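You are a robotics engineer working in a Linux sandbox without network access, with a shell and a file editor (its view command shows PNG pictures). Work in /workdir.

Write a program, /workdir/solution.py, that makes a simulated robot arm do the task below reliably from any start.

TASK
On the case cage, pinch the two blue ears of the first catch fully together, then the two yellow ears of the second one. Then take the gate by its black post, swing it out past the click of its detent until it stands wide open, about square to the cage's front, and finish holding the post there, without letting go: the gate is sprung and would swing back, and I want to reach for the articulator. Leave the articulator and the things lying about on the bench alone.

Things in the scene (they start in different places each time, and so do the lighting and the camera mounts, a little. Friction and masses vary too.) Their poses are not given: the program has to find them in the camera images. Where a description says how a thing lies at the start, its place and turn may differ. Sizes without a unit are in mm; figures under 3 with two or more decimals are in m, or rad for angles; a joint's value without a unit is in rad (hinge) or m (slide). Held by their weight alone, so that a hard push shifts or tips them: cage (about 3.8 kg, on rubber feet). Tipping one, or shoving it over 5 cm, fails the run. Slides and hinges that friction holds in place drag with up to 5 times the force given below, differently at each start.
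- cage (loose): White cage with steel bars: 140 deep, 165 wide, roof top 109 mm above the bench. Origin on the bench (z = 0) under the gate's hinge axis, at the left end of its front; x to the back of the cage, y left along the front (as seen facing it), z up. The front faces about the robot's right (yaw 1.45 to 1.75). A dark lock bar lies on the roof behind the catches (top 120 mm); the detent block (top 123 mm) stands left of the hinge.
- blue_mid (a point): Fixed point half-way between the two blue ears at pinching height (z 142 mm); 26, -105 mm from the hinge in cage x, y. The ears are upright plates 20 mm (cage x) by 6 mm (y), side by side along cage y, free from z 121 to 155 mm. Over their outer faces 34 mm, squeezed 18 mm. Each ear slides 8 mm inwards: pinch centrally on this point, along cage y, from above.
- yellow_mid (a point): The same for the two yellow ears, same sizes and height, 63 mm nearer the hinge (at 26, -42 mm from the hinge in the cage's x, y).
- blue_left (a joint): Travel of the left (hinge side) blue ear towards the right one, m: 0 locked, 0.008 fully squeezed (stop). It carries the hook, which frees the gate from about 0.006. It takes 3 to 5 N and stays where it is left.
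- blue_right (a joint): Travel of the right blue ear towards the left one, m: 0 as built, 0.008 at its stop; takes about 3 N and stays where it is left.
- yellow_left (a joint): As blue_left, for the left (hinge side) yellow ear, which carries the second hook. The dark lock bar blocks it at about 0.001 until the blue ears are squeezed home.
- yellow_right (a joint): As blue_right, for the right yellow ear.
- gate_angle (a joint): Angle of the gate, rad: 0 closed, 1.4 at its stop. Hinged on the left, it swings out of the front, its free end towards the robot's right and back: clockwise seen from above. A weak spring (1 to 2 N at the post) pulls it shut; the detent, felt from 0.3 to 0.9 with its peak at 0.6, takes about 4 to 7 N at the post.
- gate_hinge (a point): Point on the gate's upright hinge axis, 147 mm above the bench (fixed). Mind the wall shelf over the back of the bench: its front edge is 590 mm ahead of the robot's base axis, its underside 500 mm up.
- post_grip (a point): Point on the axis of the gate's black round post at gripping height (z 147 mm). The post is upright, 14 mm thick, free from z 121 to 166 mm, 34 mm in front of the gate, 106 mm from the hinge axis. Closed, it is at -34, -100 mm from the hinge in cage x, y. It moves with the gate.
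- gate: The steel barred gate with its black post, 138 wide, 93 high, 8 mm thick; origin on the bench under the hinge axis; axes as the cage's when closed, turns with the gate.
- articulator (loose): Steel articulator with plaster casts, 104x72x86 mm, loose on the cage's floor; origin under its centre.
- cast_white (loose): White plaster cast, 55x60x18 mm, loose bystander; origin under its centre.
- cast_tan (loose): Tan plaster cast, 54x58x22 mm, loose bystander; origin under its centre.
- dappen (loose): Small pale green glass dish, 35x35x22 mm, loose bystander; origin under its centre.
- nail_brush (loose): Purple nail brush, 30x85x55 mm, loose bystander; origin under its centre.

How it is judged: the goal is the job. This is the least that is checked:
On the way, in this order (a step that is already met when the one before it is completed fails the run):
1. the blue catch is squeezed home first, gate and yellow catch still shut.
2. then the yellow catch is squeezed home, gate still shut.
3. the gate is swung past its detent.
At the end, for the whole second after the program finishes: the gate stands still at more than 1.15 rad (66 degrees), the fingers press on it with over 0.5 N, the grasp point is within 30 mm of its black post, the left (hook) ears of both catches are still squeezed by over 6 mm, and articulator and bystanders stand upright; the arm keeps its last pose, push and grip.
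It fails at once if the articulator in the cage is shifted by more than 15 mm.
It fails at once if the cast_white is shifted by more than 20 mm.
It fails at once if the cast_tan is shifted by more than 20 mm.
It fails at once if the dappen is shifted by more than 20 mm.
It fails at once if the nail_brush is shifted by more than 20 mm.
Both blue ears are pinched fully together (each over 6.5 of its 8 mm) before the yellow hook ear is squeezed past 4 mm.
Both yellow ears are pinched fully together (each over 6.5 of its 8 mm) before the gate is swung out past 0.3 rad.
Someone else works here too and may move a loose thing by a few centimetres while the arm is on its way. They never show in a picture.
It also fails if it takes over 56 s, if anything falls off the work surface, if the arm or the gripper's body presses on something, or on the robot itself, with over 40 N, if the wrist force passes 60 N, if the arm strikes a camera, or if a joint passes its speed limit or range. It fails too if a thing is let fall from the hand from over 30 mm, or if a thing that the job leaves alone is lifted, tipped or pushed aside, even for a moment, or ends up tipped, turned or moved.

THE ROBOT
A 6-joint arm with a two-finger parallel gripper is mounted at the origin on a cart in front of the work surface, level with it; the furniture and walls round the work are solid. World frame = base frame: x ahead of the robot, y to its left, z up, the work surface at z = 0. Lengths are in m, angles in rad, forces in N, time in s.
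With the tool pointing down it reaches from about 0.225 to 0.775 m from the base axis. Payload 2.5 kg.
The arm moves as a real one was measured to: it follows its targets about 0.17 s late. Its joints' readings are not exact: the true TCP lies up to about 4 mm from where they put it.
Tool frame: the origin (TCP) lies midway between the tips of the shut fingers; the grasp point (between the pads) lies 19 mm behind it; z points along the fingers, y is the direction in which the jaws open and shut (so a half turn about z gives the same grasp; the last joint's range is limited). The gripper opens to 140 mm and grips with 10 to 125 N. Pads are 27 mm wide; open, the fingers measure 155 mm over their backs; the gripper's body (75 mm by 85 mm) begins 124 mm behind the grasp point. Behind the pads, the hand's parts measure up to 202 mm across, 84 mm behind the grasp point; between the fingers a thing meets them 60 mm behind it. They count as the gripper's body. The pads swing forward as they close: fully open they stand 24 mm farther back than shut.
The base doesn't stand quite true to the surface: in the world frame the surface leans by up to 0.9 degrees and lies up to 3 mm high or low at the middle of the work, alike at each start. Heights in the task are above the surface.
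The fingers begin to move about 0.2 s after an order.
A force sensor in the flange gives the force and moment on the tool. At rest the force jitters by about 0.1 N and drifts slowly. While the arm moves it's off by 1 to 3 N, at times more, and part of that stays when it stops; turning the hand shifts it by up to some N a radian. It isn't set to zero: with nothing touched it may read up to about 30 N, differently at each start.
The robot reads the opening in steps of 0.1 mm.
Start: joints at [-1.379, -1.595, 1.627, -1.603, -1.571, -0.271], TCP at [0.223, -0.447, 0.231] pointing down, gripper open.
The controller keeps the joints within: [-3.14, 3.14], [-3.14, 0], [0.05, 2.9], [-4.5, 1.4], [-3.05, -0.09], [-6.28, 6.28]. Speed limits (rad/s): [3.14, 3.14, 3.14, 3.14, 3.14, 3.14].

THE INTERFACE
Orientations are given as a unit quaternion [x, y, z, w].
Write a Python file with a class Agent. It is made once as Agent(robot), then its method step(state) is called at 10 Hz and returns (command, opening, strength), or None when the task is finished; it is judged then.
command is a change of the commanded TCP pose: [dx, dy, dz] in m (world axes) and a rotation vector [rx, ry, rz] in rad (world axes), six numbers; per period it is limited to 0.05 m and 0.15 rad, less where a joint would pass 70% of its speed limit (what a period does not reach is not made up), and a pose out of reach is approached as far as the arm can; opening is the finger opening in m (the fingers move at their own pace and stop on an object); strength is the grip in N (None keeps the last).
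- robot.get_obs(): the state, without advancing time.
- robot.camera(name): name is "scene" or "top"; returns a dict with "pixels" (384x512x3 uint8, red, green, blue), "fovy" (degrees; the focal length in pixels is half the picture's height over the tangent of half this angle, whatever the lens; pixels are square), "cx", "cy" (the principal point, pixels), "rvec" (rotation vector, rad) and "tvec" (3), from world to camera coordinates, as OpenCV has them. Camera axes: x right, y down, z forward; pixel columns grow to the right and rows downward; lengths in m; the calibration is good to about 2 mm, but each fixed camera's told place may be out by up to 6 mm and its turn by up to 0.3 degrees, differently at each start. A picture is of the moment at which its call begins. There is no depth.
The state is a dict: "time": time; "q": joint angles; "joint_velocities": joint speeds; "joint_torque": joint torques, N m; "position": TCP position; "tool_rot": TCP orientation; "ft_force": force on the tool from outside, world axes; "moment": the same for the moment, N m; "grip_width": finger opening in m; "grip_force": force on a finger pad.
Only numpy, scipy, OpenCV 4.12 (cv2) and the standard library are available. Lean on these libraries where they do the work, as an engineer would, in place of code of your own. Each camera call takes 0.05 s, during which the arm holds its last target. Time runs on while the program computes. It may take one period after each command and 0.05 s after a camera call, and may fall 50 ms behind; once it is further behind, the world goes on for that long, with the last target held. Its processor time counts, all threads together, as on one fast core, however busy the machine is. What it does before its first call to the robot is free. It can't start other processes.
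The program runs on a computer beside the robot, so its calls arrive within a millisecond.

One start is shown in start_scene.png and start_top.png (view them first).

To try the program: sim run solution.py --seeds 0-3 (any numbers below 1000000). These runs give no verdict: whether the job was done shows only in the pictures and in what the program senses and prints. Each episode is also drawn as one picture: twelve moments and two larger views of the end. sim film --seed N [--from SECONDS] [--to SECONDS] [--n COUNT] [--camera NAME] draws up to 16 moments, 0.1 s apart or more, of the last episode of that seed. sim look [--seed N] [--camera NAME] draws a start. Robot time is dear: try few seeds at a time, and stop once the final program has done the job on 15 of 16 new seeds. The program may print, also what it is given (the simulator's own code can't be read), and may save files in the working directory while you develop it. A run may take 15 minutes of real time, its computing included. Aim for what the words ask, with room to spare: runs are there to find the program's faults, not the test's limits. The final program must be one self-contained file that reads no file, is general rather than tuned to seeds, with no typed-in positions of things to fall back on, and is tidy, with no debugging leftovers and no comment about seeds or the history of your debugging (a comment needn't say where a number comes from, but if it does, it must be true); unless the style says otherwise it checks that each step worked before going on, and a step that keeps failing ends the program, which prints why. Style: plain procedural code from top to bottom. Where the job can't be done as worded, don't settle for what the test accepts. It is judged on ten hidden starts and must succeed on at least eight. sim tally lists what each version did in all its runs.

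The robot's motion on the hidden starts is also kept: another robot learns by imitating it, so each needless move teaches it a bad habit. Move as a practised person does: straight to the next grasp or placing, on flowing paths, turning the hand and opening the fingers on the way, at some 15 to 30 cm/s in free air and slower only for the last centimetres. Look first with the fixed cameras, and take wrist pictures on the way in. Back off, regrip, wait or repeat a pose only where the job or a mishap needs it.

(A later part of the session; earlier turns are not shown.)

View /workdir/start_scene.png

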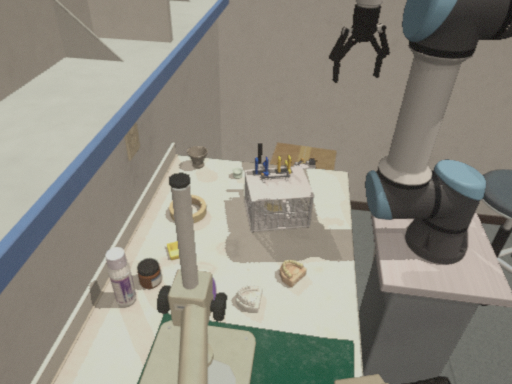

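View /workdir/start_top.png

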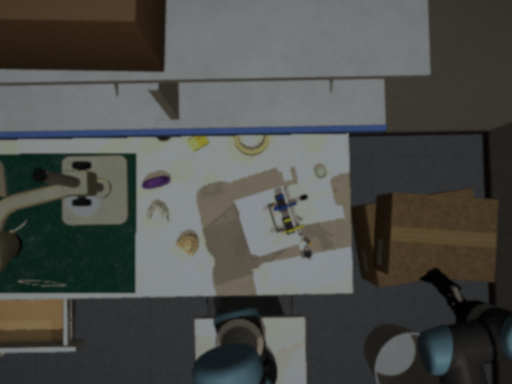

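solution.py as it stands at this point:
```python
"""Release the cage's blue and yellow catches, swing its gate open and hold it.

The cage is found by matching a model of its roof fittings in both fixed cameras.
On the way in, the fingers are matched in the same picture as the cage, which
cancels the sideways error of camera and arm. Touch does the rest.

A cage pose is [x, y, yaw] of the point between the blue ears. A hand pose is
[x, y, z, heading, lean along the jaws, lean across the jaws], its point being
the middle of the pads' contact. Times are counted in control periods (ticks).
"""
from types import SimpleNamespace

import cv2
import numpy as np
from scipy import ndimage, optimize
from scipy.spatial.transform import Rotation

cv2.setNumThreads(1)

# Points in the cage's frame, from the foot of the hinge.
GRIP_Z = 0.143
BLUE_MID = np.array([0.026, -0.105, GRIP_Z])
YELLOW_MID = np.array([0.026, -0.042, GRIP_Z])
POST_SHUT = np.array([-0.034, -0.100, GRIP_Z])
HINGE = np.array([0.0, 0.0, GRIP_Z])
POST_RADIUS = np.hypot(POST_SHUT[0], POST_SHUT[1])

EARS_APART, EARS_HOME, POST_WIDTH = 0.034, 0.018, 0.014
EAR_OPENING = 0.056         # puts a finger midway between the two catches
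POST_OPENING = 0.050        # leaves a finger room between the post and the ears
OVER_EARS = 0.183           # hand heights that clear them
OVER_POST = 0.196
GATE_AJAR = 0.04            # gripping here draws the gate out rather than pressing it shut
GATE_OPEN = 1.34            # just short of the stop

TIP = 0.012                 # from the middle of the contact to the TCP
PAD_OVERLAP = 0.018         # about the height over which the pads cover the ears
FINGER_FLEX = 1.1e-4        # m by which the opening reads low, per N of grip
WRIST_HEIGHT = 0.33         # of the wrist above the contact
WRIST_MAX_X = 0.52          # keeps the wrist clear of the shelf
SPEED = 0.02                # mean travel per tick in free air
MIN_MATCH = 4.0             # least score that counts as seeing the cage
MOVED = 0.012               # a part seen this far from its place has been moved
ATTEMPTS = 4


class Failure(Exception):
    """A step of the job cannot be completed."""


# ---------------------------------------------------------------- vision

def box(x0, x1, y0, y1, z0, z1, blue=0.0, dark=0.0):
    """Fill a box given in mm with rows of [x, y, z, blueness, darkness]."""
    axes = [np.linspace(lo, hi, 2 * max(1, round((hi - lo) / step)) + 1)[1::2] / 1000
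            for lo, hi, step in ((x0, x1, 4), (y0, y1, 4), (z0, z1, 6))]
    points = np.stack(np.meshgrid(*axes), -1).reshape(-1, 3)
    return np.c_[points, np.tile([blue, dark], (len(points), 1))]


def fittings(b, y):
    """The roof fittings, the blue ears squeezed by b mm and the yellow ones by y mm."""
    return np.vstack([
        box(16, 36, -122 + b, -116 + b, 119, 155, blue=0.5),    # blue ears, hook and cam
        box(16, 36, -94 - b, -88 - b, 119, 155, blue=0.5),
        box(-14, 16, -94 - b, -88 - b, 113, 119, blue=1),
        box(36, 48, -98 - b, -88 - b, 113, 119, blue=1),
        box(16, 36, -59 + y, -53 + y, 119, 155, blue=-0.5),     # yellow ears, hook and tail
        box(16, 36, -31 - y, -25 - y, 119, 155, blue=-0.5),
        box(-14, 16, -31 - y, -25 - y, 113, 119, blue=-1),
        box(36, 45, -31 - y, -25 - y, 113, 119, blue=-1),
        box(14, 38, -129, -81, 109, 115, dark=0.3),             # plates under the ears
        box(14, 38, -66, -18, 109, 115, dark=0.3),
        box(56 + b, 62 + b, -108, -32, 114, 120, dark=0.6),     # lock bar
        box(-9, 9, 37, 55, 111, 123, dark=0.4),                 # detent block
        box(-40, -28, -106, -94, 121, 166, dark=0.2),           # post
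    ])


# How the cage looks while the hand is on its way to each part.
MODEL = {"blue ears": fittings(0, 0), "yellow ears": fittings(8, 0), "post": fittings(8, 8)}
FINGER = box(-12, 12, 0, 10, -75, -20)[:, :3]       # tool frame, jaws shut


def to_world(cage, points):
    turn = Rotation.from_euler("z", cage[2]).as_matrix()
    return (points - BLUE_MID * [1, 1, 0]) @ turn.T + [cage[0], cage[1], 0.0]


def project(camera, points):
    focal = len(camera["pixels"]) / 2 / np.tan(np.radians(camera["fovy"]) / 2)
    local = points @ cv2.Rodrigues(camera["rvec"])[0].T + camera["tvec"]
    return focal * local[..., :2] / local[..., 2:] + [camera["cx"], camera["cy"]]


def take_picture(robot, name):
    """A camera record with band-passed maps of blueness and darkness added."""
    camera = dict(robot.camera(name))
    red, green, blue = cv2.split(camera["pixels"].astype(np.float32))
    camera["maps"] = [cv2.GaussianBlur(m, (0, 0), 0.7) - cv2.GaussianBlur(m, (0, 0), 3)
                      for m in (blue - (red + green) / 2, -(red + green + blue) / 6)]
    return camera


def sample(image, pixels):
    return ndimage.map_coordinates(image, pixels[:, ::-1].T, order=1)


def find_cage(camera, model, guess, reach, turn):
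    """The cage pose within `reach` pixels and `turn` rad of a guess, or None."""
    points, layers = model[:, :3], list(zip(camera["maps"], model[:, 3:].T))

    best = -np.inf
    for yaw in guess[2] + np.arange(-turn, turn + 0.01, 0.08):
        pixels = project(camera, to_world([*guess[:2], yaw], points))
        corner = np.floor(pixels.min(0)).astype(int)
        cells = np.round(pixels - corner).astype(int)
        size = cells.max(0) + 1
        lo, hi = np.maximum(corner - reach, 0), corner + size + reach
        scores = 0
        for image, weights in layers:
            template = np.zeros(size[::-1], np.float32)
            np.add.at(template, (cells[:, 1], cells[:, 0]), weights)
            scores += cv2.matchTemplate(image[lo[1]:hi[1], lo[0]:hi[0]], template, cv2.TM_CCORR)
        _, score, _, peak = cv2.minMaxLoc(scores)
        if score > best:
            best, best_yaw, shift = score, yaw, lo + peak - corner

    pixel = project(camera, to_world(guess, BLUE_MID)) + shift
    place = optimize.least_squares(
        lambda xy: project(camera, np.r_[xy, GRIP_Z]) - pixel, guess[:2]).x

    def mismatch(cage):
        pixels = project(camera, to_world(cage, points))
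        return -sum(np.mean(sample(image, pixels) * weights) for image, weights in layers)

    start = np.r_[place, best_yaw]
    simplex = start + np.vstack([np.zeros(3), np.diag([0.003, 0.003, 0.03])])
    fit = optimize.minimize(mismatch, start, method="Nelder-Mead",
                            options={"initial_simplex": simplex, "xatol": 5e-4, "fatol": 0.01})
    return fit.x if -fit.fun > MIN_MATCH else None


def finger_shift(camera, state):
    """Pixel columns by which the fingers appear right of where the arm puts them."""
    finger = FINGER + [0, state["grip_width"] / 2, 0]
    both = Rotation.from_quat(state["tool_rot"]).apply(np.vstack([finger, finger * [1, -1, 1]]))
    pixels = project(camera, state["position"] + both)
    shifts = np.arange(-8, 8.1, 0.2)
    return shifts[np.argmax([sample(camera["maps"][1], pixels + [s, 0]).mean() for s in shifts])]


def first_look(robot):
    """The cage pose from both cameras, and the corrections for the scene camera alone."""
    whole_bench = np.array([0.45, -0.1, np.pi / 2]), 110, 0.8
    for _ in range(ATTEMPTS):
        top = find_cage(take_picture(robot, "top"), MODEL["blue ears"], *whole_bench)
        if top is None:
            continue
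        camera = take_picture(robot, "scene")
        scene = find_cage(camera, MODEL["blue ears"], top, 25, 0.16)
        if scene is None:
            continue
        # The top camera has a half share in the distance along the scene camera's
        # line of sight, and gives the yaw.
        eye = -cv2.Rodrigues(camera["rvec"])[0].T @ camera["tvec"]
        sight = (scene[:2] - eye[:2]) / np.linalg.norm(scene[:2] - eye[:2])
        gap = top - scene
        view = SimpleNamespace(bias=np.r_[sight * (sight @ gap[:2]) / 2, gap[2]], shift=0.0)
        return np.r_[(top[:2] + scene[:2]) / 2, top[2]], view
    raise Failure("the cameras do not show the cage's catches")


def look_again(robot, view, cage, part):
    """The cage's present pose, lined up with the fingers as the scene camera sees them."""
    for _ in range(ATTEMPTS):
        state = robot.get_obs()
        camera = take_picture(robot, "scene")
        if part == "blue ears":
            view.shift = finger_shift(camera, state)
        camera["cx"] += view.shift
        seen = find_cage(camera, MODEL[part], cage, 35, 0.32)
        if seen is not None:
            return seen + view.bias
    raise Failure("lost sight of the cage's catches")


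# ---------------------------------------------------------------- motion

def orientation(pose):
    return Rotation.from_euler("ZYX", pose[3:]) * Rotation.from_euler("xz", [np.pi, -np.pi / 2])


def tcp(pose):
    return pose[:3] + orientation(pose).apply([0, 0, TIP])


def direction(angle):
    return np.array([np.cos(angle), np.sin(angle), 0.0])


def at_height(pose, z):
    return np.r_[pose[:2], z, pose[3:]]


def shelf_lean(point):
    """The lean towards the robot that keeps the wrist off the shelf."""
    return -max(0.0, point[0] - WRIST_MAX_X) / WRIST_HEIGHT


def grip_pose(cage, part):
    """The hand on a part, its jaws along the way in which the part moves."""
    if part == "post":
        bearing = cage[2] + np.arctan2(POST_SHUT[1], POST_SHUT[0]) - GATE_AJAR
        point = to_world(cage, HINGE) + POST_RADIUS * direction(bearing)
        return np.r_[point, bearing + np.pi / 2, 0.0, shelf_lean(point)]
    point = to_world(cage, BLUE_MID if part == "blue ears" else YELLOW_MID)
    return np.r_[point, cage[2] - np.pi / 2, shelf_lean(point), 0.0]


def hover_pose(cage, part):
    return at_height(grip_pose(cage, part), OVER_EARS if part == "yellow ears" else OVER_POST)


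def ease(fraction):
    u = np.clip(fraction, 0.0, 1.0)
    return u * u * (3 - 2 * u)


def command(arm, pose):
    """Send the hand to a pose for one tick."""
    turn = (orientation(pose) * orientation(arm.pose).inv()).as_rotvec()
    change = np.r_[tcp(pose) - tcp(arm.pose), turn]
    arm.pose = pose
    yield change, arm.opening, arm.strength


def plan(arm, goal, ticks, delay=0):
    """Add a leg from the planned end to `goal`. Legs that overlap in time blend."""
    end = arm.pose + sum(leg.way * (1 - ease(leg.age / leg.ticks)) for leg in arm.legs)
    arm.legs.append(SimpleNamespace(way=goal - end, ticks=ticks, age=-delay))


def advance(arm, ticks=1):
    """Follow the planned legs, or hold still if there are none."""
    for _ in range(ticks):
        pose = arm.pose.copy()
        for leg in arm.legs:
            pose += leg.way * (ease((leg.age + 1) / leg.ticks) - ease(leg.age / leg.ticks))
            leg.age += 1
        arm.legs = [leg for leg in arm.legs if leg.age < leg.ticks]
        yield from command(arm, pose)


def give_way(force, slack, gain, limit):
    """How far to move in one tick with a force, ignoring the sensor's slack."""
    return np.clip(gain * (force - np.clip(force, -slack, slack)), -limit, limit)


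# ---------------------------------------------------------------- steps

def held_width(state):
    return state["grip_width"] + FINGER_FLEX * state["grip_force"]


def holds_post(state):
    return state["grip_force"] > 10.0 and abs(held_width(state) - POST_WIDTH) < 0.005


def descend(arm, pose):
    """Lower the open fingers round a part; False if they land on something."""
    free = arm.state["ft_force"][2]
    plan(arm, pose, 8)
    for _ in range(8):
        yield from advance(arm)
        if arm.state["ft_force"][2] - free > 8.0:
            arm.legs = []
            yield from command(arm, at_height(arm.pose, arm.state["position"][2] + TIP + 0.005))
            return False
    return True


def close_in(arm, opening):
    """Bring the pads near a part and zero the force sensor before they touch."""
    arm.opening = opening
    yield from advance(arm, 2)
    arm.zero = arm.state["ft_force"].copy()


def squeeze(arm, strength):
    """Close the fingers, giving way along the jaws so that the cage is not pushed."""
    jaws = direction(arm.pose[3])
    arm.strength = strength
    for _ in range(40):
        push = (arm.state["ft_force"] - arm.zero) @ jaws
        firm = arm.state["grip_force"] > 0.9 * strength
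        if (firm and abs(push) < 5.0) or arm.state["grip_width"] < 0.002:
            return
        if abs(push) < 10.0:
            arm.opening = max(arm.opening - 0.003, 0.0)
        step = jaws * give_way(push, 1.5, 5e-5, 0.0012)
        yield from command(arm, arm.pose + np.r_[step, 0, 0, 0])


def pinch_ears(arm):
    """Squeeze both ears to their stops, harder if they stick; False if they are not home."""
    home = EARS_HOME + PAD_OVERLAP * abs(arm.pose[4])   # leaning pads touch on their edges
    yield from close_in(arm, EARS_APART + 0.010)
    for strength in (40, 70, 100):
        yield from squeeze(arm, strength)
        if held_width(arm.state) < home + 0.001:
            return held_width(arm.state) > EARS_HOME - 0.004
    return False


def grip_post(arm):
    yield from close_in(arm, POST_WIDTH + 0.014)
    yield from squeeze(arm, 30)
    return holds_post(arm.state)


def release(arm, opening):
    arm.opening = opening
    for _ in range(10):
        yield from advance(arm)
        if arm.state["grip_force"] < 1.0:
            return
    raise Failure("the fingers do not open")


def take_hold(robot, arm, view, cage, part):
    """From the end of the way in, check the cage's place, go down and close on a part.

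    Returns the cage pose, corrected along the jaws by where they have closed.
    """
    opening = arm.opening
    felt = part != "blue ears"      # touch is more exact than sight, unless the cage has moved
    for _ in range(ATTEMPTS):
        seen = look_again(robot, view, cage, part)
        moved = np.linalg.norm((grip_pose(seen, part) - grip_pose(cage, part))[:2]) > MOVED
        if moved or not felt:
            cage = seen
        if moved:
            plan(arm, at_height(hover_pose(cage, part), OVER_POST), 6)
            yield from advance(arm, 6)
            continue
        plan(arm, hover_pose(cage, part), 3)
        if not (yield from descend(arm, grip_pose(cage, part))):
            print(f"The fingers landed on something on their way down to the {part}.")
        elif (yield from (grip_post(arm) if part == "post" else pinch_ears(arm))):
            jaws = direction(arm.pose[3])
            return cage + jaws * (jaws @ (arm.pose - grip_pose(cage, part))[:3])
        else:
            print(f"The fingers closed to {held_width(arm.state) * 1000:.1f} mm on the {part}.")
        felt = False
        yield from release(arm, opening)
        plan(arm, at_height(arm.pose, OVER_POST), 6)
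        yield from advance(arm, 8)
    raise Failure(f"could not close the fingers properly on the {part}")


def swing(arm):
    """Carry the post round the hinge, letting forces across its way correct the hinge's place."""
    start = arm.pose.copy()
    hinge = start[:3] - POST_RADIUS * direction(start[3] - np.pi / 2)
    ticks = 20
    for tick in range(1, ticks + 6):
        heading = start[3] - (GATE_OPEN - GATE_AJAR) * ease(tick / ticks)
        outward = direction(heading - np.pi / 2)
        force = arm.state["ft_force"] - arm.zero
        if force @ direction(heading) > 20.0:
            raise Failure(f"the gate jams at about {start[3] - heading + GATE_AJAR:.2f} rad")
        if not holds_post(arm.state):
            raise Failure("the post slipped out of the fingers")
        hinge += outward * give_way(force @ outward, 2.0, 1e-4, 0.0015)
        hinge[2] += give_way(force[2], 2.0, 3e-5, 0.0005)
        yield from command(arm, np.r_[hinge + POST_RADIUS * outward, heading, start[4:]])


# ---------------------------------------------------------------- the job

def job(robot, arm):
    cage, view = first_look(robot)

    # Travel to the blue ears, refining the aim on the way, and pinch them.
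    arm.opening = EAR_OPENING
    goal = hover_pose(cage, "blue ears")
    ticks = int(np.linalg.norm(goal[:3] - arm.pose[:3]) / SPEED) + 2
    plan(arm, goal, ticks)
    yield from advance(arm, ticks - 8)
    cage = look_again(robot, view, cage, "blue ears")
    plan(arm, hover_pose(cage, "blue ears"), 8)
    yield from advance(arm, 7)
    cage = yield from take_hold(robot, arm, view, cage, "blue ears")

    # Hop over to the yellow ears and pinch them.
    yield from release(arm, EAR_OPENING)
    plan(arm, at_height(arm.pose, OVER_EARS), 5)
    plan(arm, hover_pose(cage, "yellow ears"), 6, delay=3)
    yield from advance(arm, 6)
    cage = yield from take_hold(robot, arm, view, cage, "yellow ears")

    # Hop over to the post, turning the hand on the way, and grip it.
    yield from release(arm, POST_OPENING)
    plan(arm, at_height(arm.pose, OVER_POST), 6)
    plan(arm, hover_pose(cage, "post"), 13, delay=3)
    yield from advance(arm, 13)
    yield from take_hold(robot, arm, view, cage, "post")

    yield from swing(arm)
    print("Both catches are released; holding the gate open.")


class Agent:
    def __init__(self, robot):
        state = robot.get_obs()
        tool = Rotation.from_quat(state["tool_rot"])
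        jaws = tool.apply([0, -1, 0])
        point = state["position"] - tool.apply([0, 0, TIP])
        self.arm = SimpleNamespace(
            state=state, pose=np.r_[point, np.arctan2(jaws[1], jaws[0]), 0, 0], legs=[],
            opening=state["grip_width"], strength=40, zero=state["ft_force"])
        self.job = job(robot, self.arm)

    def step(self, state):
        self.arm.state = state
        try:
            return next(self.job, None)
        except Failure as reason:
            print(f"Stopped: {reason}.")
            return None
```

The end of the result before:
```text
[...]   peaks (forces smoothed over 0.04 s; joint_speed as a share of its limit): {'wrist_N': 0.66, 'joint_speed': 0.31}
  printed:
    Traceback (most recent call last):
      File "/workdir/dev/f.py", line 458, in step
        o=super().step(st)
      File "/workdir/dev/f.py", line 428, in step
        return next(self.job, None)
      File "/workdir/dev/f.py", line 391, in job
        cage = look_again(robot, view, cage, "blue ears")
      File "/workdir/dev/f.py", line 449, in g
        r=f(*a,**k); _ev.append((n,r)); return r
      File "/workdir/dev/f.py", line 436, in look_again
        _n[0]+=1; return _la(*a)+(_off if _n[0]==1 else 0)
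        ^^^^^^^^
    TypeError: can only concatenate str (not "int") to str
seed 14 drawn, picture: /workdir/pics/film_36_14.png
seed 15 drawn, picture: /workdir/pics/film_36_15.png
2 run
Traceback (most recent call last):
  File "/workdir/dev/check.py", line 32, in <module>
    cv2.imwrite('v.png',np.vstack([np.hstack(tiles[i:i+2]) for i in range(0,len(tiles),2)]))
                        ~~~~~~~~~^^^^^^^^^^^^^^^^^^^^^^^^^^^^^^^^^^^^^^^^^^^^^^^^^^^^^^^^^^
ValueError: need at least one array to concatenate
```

```bash
cd /workdir; sed -i 's/_n=\[0\]/_c=[0]/; s/_n\[0\]/_c[0]/g' dev/f.py; sim run dev/f.py --seeds 14-15 > o.txt; cat o.txt; python3 dev/check.py o.txt
```

```text
seed 14: ran (17.95 s)
  peaks (forces smoothed over 0.04 s; joint_speed as a share of its limit): {'wrist_N': 11.92, 'joint_speed': 0.44}
  printed:
    The fingers closed to 56.0 mm on the yellow ears.
    Both catches are released; holding the gate open.
    440769857519
    look_again [0.5142, -0.1216, 1.861]
    look_again [0.539, -0.1492, 1.7387]
    look_again [0.5387, -0.1468, 1.7388]
    look_again [0.539, -0.1496, 1.7281]
    look_again [0.5388, -0.1473, 1.7432]
    look_again [0.539, -0.15, 1.718]
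seed 15: ran (17.95 s)
  peaks (forces smoothed over 0.04 s; joint_speed as a share of its limit): {'wrist_N': 13.94, 'joint_speed': 0.45}
  printed:
    The fingers closed to 56.0 mm on the yellow ears.
    Both catches are released; holding the gate open.
    446173871304
    look_again [0.4476, -0.1614, 1.4967]
    look_again [0.472, -0.1854, 1.3782]
    look_again [0.4721, -0.1862, 1.3779]
    look_again [0.4721, -0.1861, 1.3773]
    look_again [0.4721, -0.186, 1.3702]
    look_again [0.472, -0.1855, 1.3745]
seed 14 drawn, picture: /workdir/pics/film_38_14.png
seed 15 drawn, picture: /workdir/pics/film_38_15.png
2 run
14 T 16.6 cage [ 0.54 -0.15  1.72] moved [-1.4 -0.1 -0.3] looks [[0, 2, 0], [0, 0, -1], [0, 2, 0], [0, -1, -1]] ears [17.8, 44.1, 18.0] ang 1.29 r 108 {'pinch': [4, 3, 11], 'grip_': [1, 1, 2], 'swing': [4, 8, 4]} end g 31
15 T 16.6 cage [ 0.47 -0.19  1.37] moved [-0.2 -0.3 -0.1] looks [[0, -1, 0], [0, -1, 0], [0, -1, 0], [0, 0, 0]] ears [18.1, 44.1, 18.2] ang 1.33 r 107 {'pinch': [8, 3, 11], 'grip_': [2, 1, 1], 'swing': [8, 7, 5]} end g 30
```

```bash
cd /workdir; cat > dev/margin.py <<'E'
import sys,pickle,glob,numpy as np; sys.path.insert(0,'.')
import solution as S
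class R:
    def __init__(s,d): s.d=d
    def camera(s,n): return s.d[n]
m=S.optimize.minimize; sc=[]
def mm(*a,**k): r=m(*a,**k); sc.append(round(-float(r.fun),1)); return r
S.optimize.minimize=mm
for f in sorted(glob.glob('data/g*.pkl')): S.first_look(R(pickle.load(open(f,'rb'))))
print(sc); sc.clear()
for f in sorted(glob.glob('data/h*.pkl')):
    log,pics,est=pickle.load(open(f,'rb')); c=S.take_picture(R({'':pics[9][1]}),''); S.find_cage(c,S.MODEL['blue ears'],np.array([.5,-.1,1.7]),35,.32)
print(sc)
E
python3 dev/margin.py; sim run solution.py --seeds 100-107
```

```text
[9.7, 8.6, 9.6, 8.3, 9.8, 10.3, 9.7, 11.2, 10.5, 7.9, 10.5, 7.3, 7.8, 7.5, 9.4, 7.5, 9.4, 7.5, 9.8, 9.4, 9.6, 10.6, 10.3, 8.3, 10.2, 5.9, 10.4, 6.7, 8.7, 8.9, 9.1, 9.8]
[8.1, 7.5, 10.2, 11.5, 6.5, 7.0]
seed 100: ran (15.2 s)
  peaks (forces smoothed over 0.04 s; joint_speed as a share of its limit): {'wrist_N': 12.23, 'joint_speed': 0.43}
  printed:
    Both catches are released; holding the gate open.
seed 101: ran (15.8 s)
  peaks (forces smoothed over 0.04 s; joint_speed as a share of its limit): {'wrist_N': 15.38, 'joint_speed': 0.42}
  printed:
    Both catches are released; holding the gate open.
seed 102: ran (15.4 s)
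  peaks (forces smoothed over 0.04 s; joint_speed as a share of its limit): {'wrist_N': 11.61, 'joint_speed': 0.43}
  printed:
    Both catches are released; holding the gate open.
seed 103: ran (15.4 s)
  peaks (forces smoothed over 0.04 s; joint_speed as a share of its limit): {'wrist_N': 13.69, 'joint_speed': 0.43}
  printed:
    Both catches are released; holding the gate open.
seed 104: ran (15.4 s)
  peaks (forces smoothed over 0.04 s; joint_speed as a share of its limit): {'wrist_N': 11.12, 'joint_speed': 0.44}
  printed:
    Both catches are released; holding the gate open.
seed 105: ran (16.2 s)
  peaks (forces smoothed over 0.04 s; joint_speed as a share of its limit): {'wrist_N': 15.06, 'joint_speed': 0.44}
  printed:
    Both catches are released; holding the gate open.
seed 106: ran (15.9 s)
  peaks (forces smoothed over 0.04 s; joint_speed as a share of its limit): {'wrist_N': 12.27, 'joint_speed': 0.44}
  printed:
    Both catches are released; holding the gate open.
seed 107: ran (15.6 s)
  peaks (forces smoothed over 0.04 s; joint_speed as a share of its limit): {'wrist_N': 15.72, 'joint_speed': 0.46}
  printed:
    Both catches are released; holding the gate open.
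seed 100 drawn, picture: /workdir/pics/film_46_100.png
seed 101 drawn, picture: /workdir/pics/film_46_101.png
seed 102 drawn, picture: /workdir/pics/film_46_102.png
seed 103 drawn, picture: /workdir/pics/film_46_103.png
seed 104 drawn, picture: /workdir/pics/film_46_104.png
seed 105 drawn, picture: /workdir/pics/film_46_105.png
seed 106 drawn, picture: /workdir/pics/film_46_106.png
seed 107 drawn, picture: /workdir/pics/film_46_107.png
8 run
```

```bash
cd /workdir; cat >> dev/margin.py <<'E'
sc.clear(); S.MIN_MATCH=0; F=S.MODEL['post']
for f in sorted(glob.glob('data/r*.pkl')):
    log,ev,p0,p1,top=pickle.load(open(f,'rb')); ev=[r for n,r in ev if n=='look_again']
    if len(log)<110: continue
    c=S.take_picture(R({'':p1}),''); S.find_cage(c,F,ev[-1],35,.32)
print('end',sc); sc.clear()
for f in sorted(glob.glob('data/g*.pkl')):
    d=pickle.load(open(f,'rb')); c=S.take_picture(R(d),'scene'); S.find_cage(c,F,np.array([.42,.2,1.6]),25,.32)
print('no cage',sc)
E
python3 dev/margin.py; cat > dev/ends.py <<'E'
import sys,cv2,numpy as np,glob
t=[]
for f in sorted(glob.glob(sys.argv[1])):
    im=cv2.imread(f); a=cv2.resize(im[80:200,70:220],(300,240),interpolation=cv2.INTER_CUBIC)
    r=np.hstack([a,im[835:1075,740:1040],im[810:1050,130:470]]); cv2.putText(r,f[-7:-4],(3,15),0,.6,(0,0,255),2); t.append(r)
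cv2.imwrite('v.png',np.vstack([np.hstack(t[i:i+2]) for i in range(0,len(t),2)]))
E
python3 dev/ends.py 'pics/film_46_*'
```

View /workdir/v.png

```text
[9.7, 8.6, 9.6, 8.3, 9.8, 10.3, 9.7, 11.2, 10.5, 7.9, 10.5, 7.3, 7.8, 7.5, 9.4, 7.5, 9.4, 7.5, 9.8, 9.4, 9.6, 10.6, 10.3, 8.3, 10.2, 5.9, 10.4, 6.7, 8.7, 8.9, 9.1, 9.8]
[8.1, 7.5, 10.2, 11.5, 6.5, 7.0]
end [8.0, 8.6, 6.9, 6.0, 6.1, 7.2, 6.0, 7.7, 4.9, 6.9, 5.1, 7.4]
no cage [0.4, 0.4, 0.9, 0.6, 0.6, 0.5, 0.4, 0.6, 0.5, 1.0, 0.4, 0.9, 0.5, 0.2, 0.4, 0.4]
```

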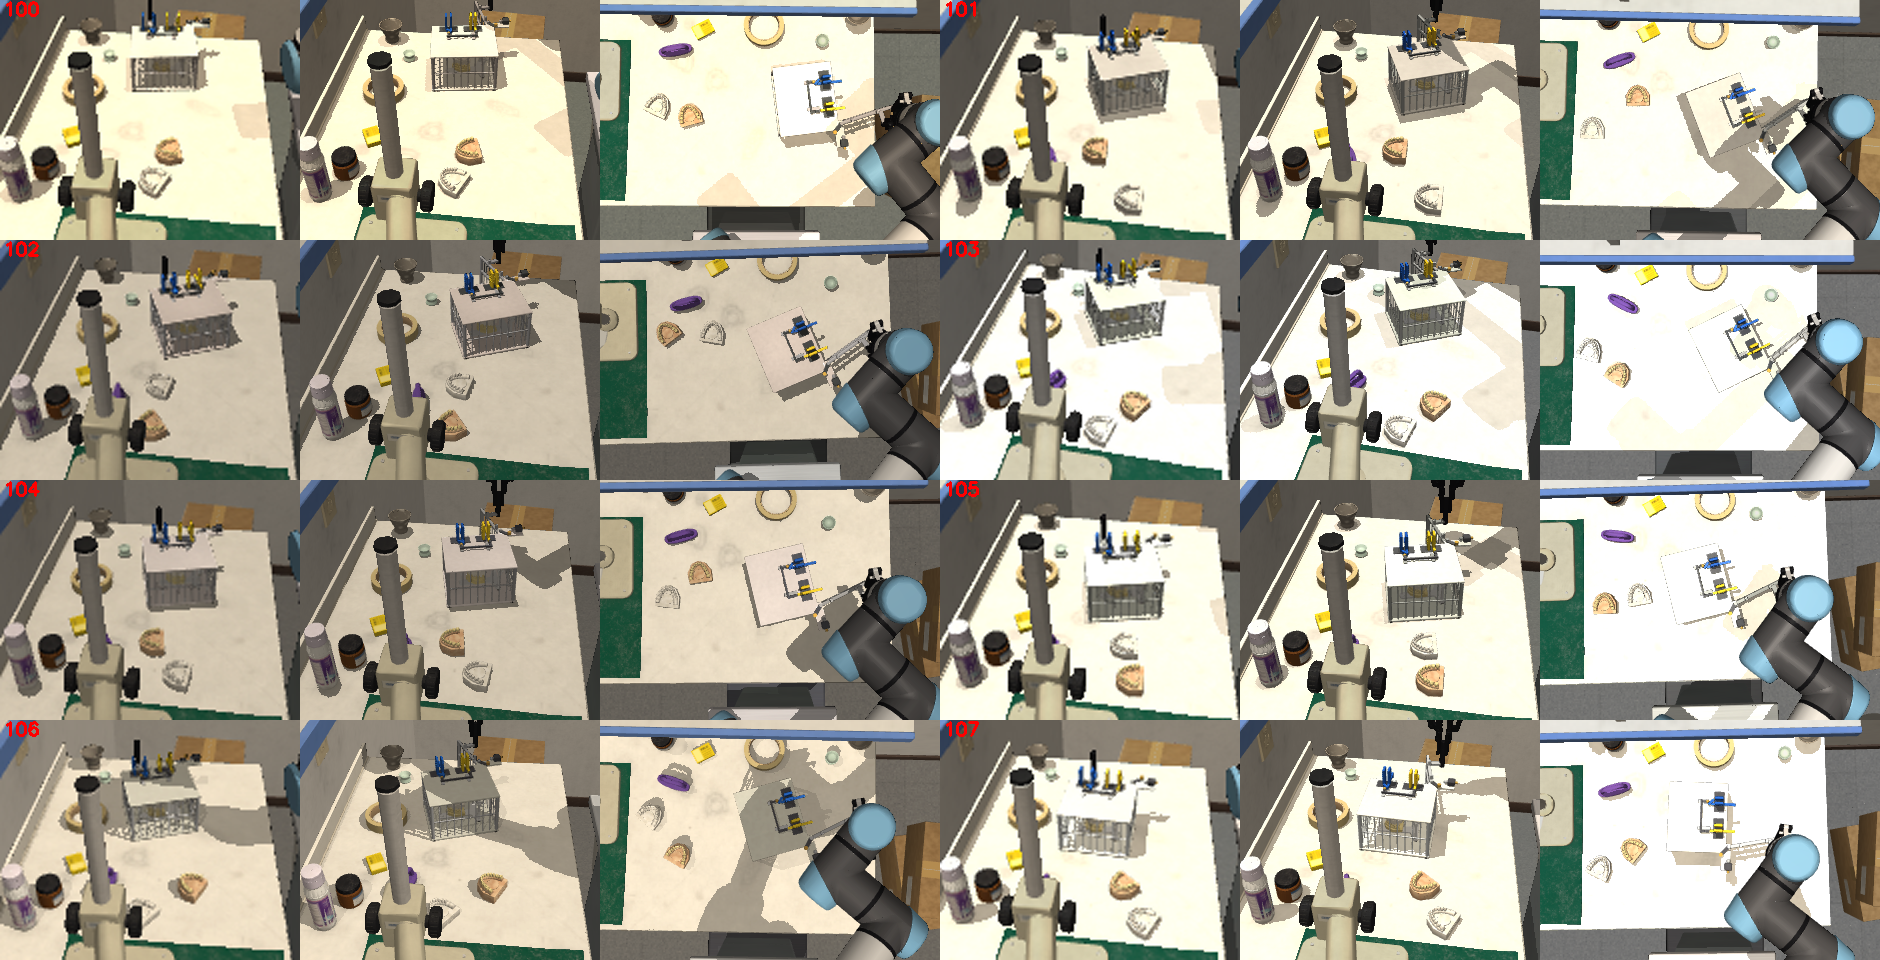

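```bash
cd /workdir; sed -i 's/^MIN_MATCH = 4.0 /MIN_MATCH = 2.5 /' solution.py; sim run solution.py --seeds 200-207 > o1.txt; sim run solution.py --seeds 208-215 >> o1.txt; grep -v -E "drawn|printed" o1.txt | sed 's/peaks (.*limit)//' | paste - - - | cut -c1-220; python3 dev/ends.py 'pics/film_*_20[0-7].png'; mv v.png v1.png; mkdir -p /tmp/b; cp pics/film_*_20[89].png pics/film_*_21?.png /tmp/b; python3 dev/ends.py '/tmp/b/*'; sim tally
```

View /workdir/v1.png

View /workdir/v.png

```text
seed 200: ran (15.5 s)	  : {'wrist_N': 17.53, 'joint_speed': 0.42}	    Both catches are released; holding the gate open.
seed 201: ran (15.3 s)	  : {'wrist_N': 11.51, 'joint_speed': 0.45}	    Both catches are released; holding the gate open.
seed 202: ran (15.0 s)	  : {'wrist_N': 11.05, 'joint_speed': 0.44}	    Both catches are released; holding the gate open.
seed 203: ran (15.6 s)	  : {'wrist_N': 13.32, 'joint_speed': 0.43}	    Both catches are released; holding the gate open.
seed 204: ran (15.4 s)	  : {'wrist_N': 13.9, 'joint_speed': 0.43}	    Both catches are released; holding the gate open.
seed 205: ran (15.0 s)	  : {'wrist_N': 12.29, 'joint_speed': 0.43}	    Both catches are released; holding the gate open.
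seed 206: ran (15.5 s)	  : {'wrist_N': 13.89, 'joint_speed': 0.43}	    Both catches are released; holding the gate open.
seed 207: ran (15.1 s)	  : {'wrist_N': 14.18, 'joint_speed': 0.42}	    Both catches are released; holding the gate open.
8 run	seed 208: ran (16.1 s)	  : {'wrist_N': 15.69, 'joint_speed': 0.45}
    Both catches are released; holding the gate open.	seed 209: ran (15.8 s)	  : {'wrist_N': 10.92, 'joint_speed': 0.44}
    Both catches are released; holding the gate open.	seed 210: ran (15.8 s)	  : {'wrist_N': 13.99, 'joint_speed': 0.46}
    Both catches are released; holding the gate open.	seed 211: ran (15.5 s)	  : {'wrist_N': 12.45, 'joint_speed': 0.43}
    Both catches are released; holding the gate open.	seed 212: ran (15.6 s)	  : {'wrist_N': 16.6, 'joint_speed': 0.44}
    Both catches are released; holding the gate open.	seed 213: ran (15.7 s)	  : {'wrist_N': 21.67, 'joint_speed': 0.45}
    Both catches are released; holding the gate open.	seed 214: ran (15.1 s)	  : {'wrist_N': 12.45, 'joint_speed': 0.43}
    Both catches are released; holding the gate open.	seed 215: ran (15.1 s)	  : {'wrist_N': 11.32, 'joint_speed': 0.42}
    Both catches are released; holding the gate open.	8 run	
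version 1, dev/grab.py: 4 runs, on seeds 0-3; peak wrist force 0 N, highest fall 0 mm, largest shift of a thing to be left alone 0 mm
version 2, dev/grab.py: 12 runs, on seeds 4-15; peak wrist force 0 N, highest fall 0 mm, largest shift of a thing to be left alone 0 mm
version 3, dev/hover.py: 6 runs, on seeds 0-5; peak wrist force 2 N, highest fall 0 mm, largest shift of a thing to be left alone 0 mm
version 4, dev/t.py: 2 runs, on seeds 0-1; peak wrist force 20 N, highest fall 0 mm, largest shift of a thing to be left alone 0 mm
version 5, dev/t.py: 2 runs, on seeds 1-2; peak wrist force 20 N, highest fall 0 mm, largest shift of a thing to be left alone 0 mm
version 6, dev/t.py: 8 runs, on seeds 6-13; peak wrist force 18 N, highest fall 0 mm, largest shift of a thing to be left alone 0 mm
version 7, dev/f.py: 2 runs, on seeds 14-15; peak wrist force 1 N, highest fall 0 mm, largest shift of a thing to be left alone 0 mm
version 8, dev/f.py: 2 runs, on seeds 14-15; peak wrist force 14 N, highest fall 0 mm, largest shift of a thing to be left alone 0 mm
version 9, solution.py: 8 runs, on seeds 100-107; peak wrist force 16 N, highest fall 0 mm, largest shift of a thing to be left alone 0 mm
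version 10, solution.py as it stands: 16 runs, on seeds 200-215; peak wrist force 22 N, highest fall 0 mm, largest shift of a thing to be left alone 0 mm
```

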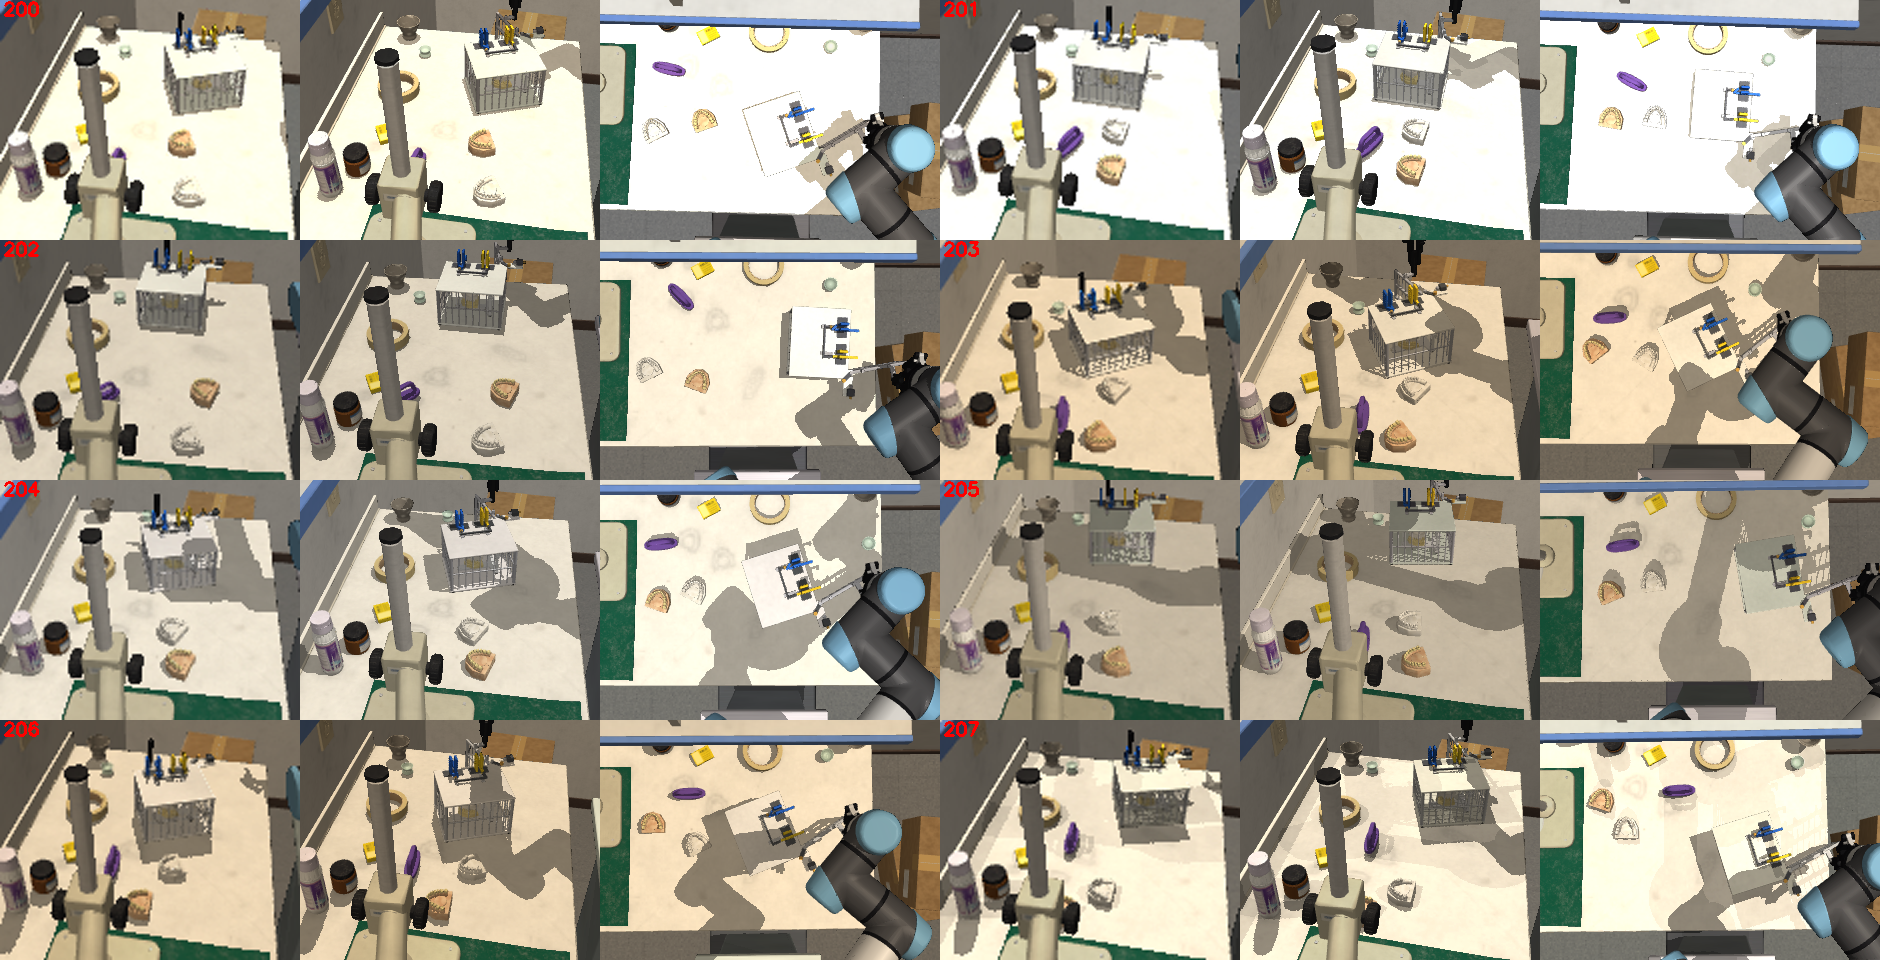

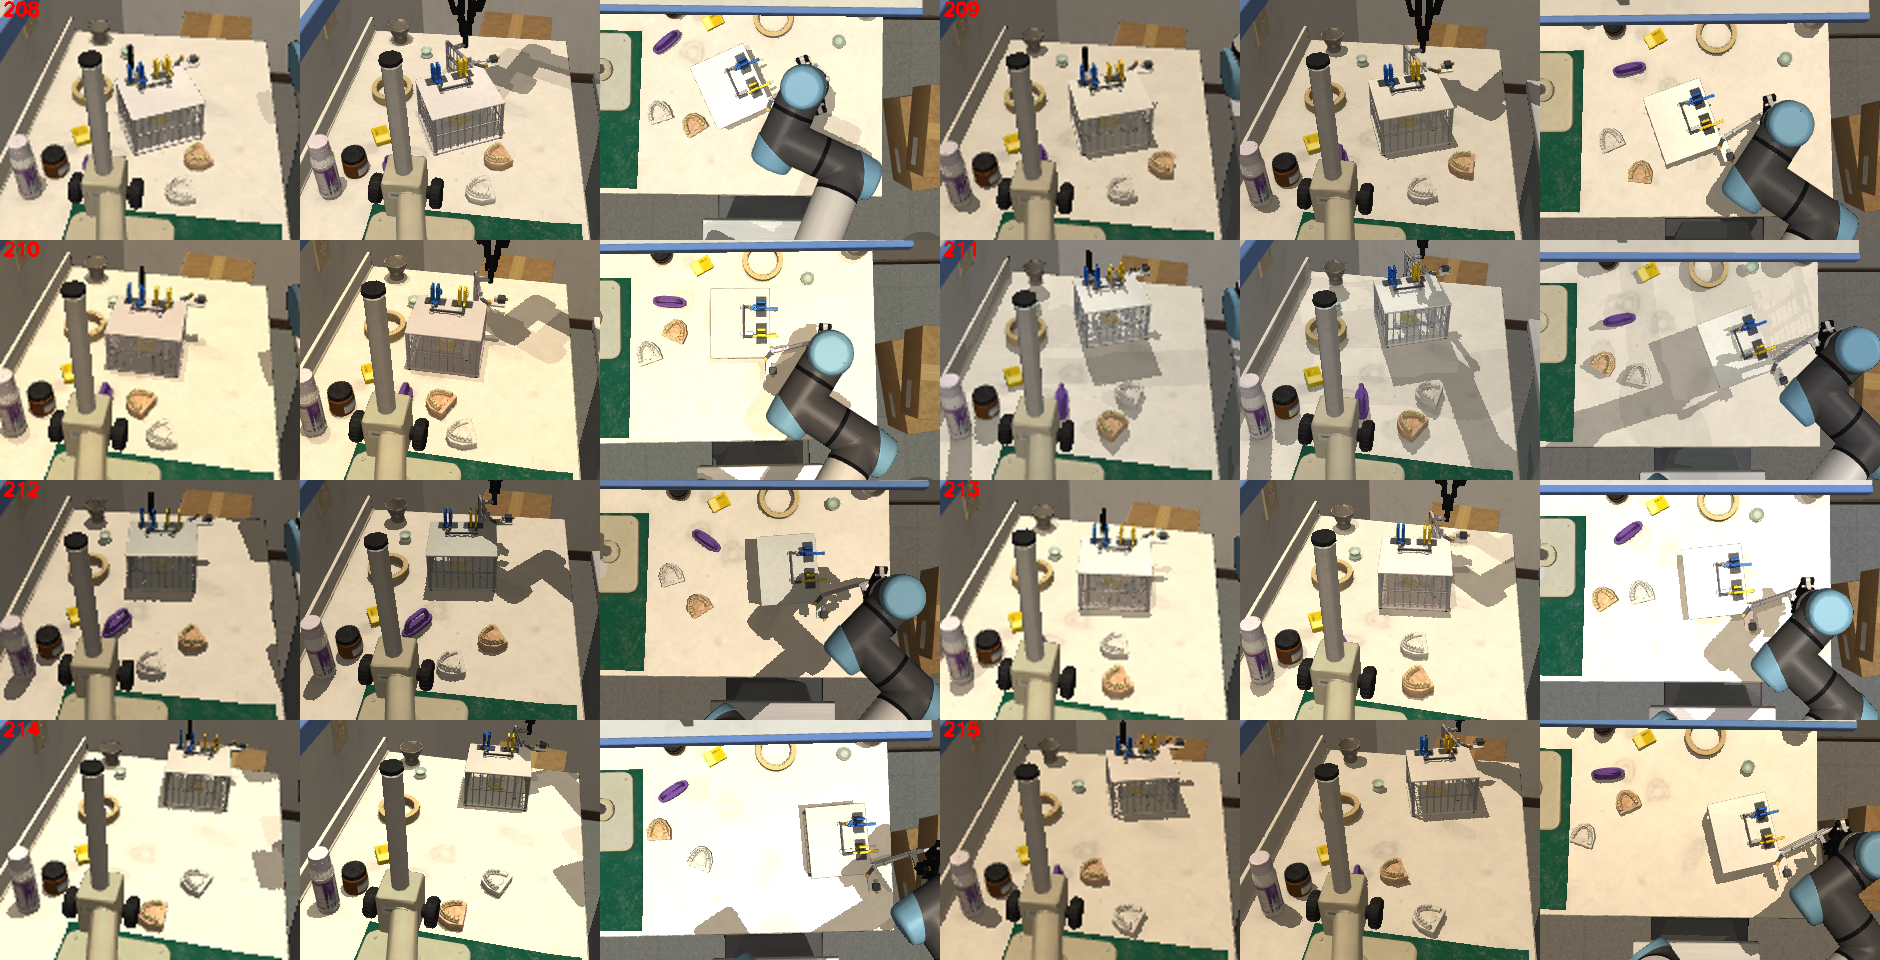

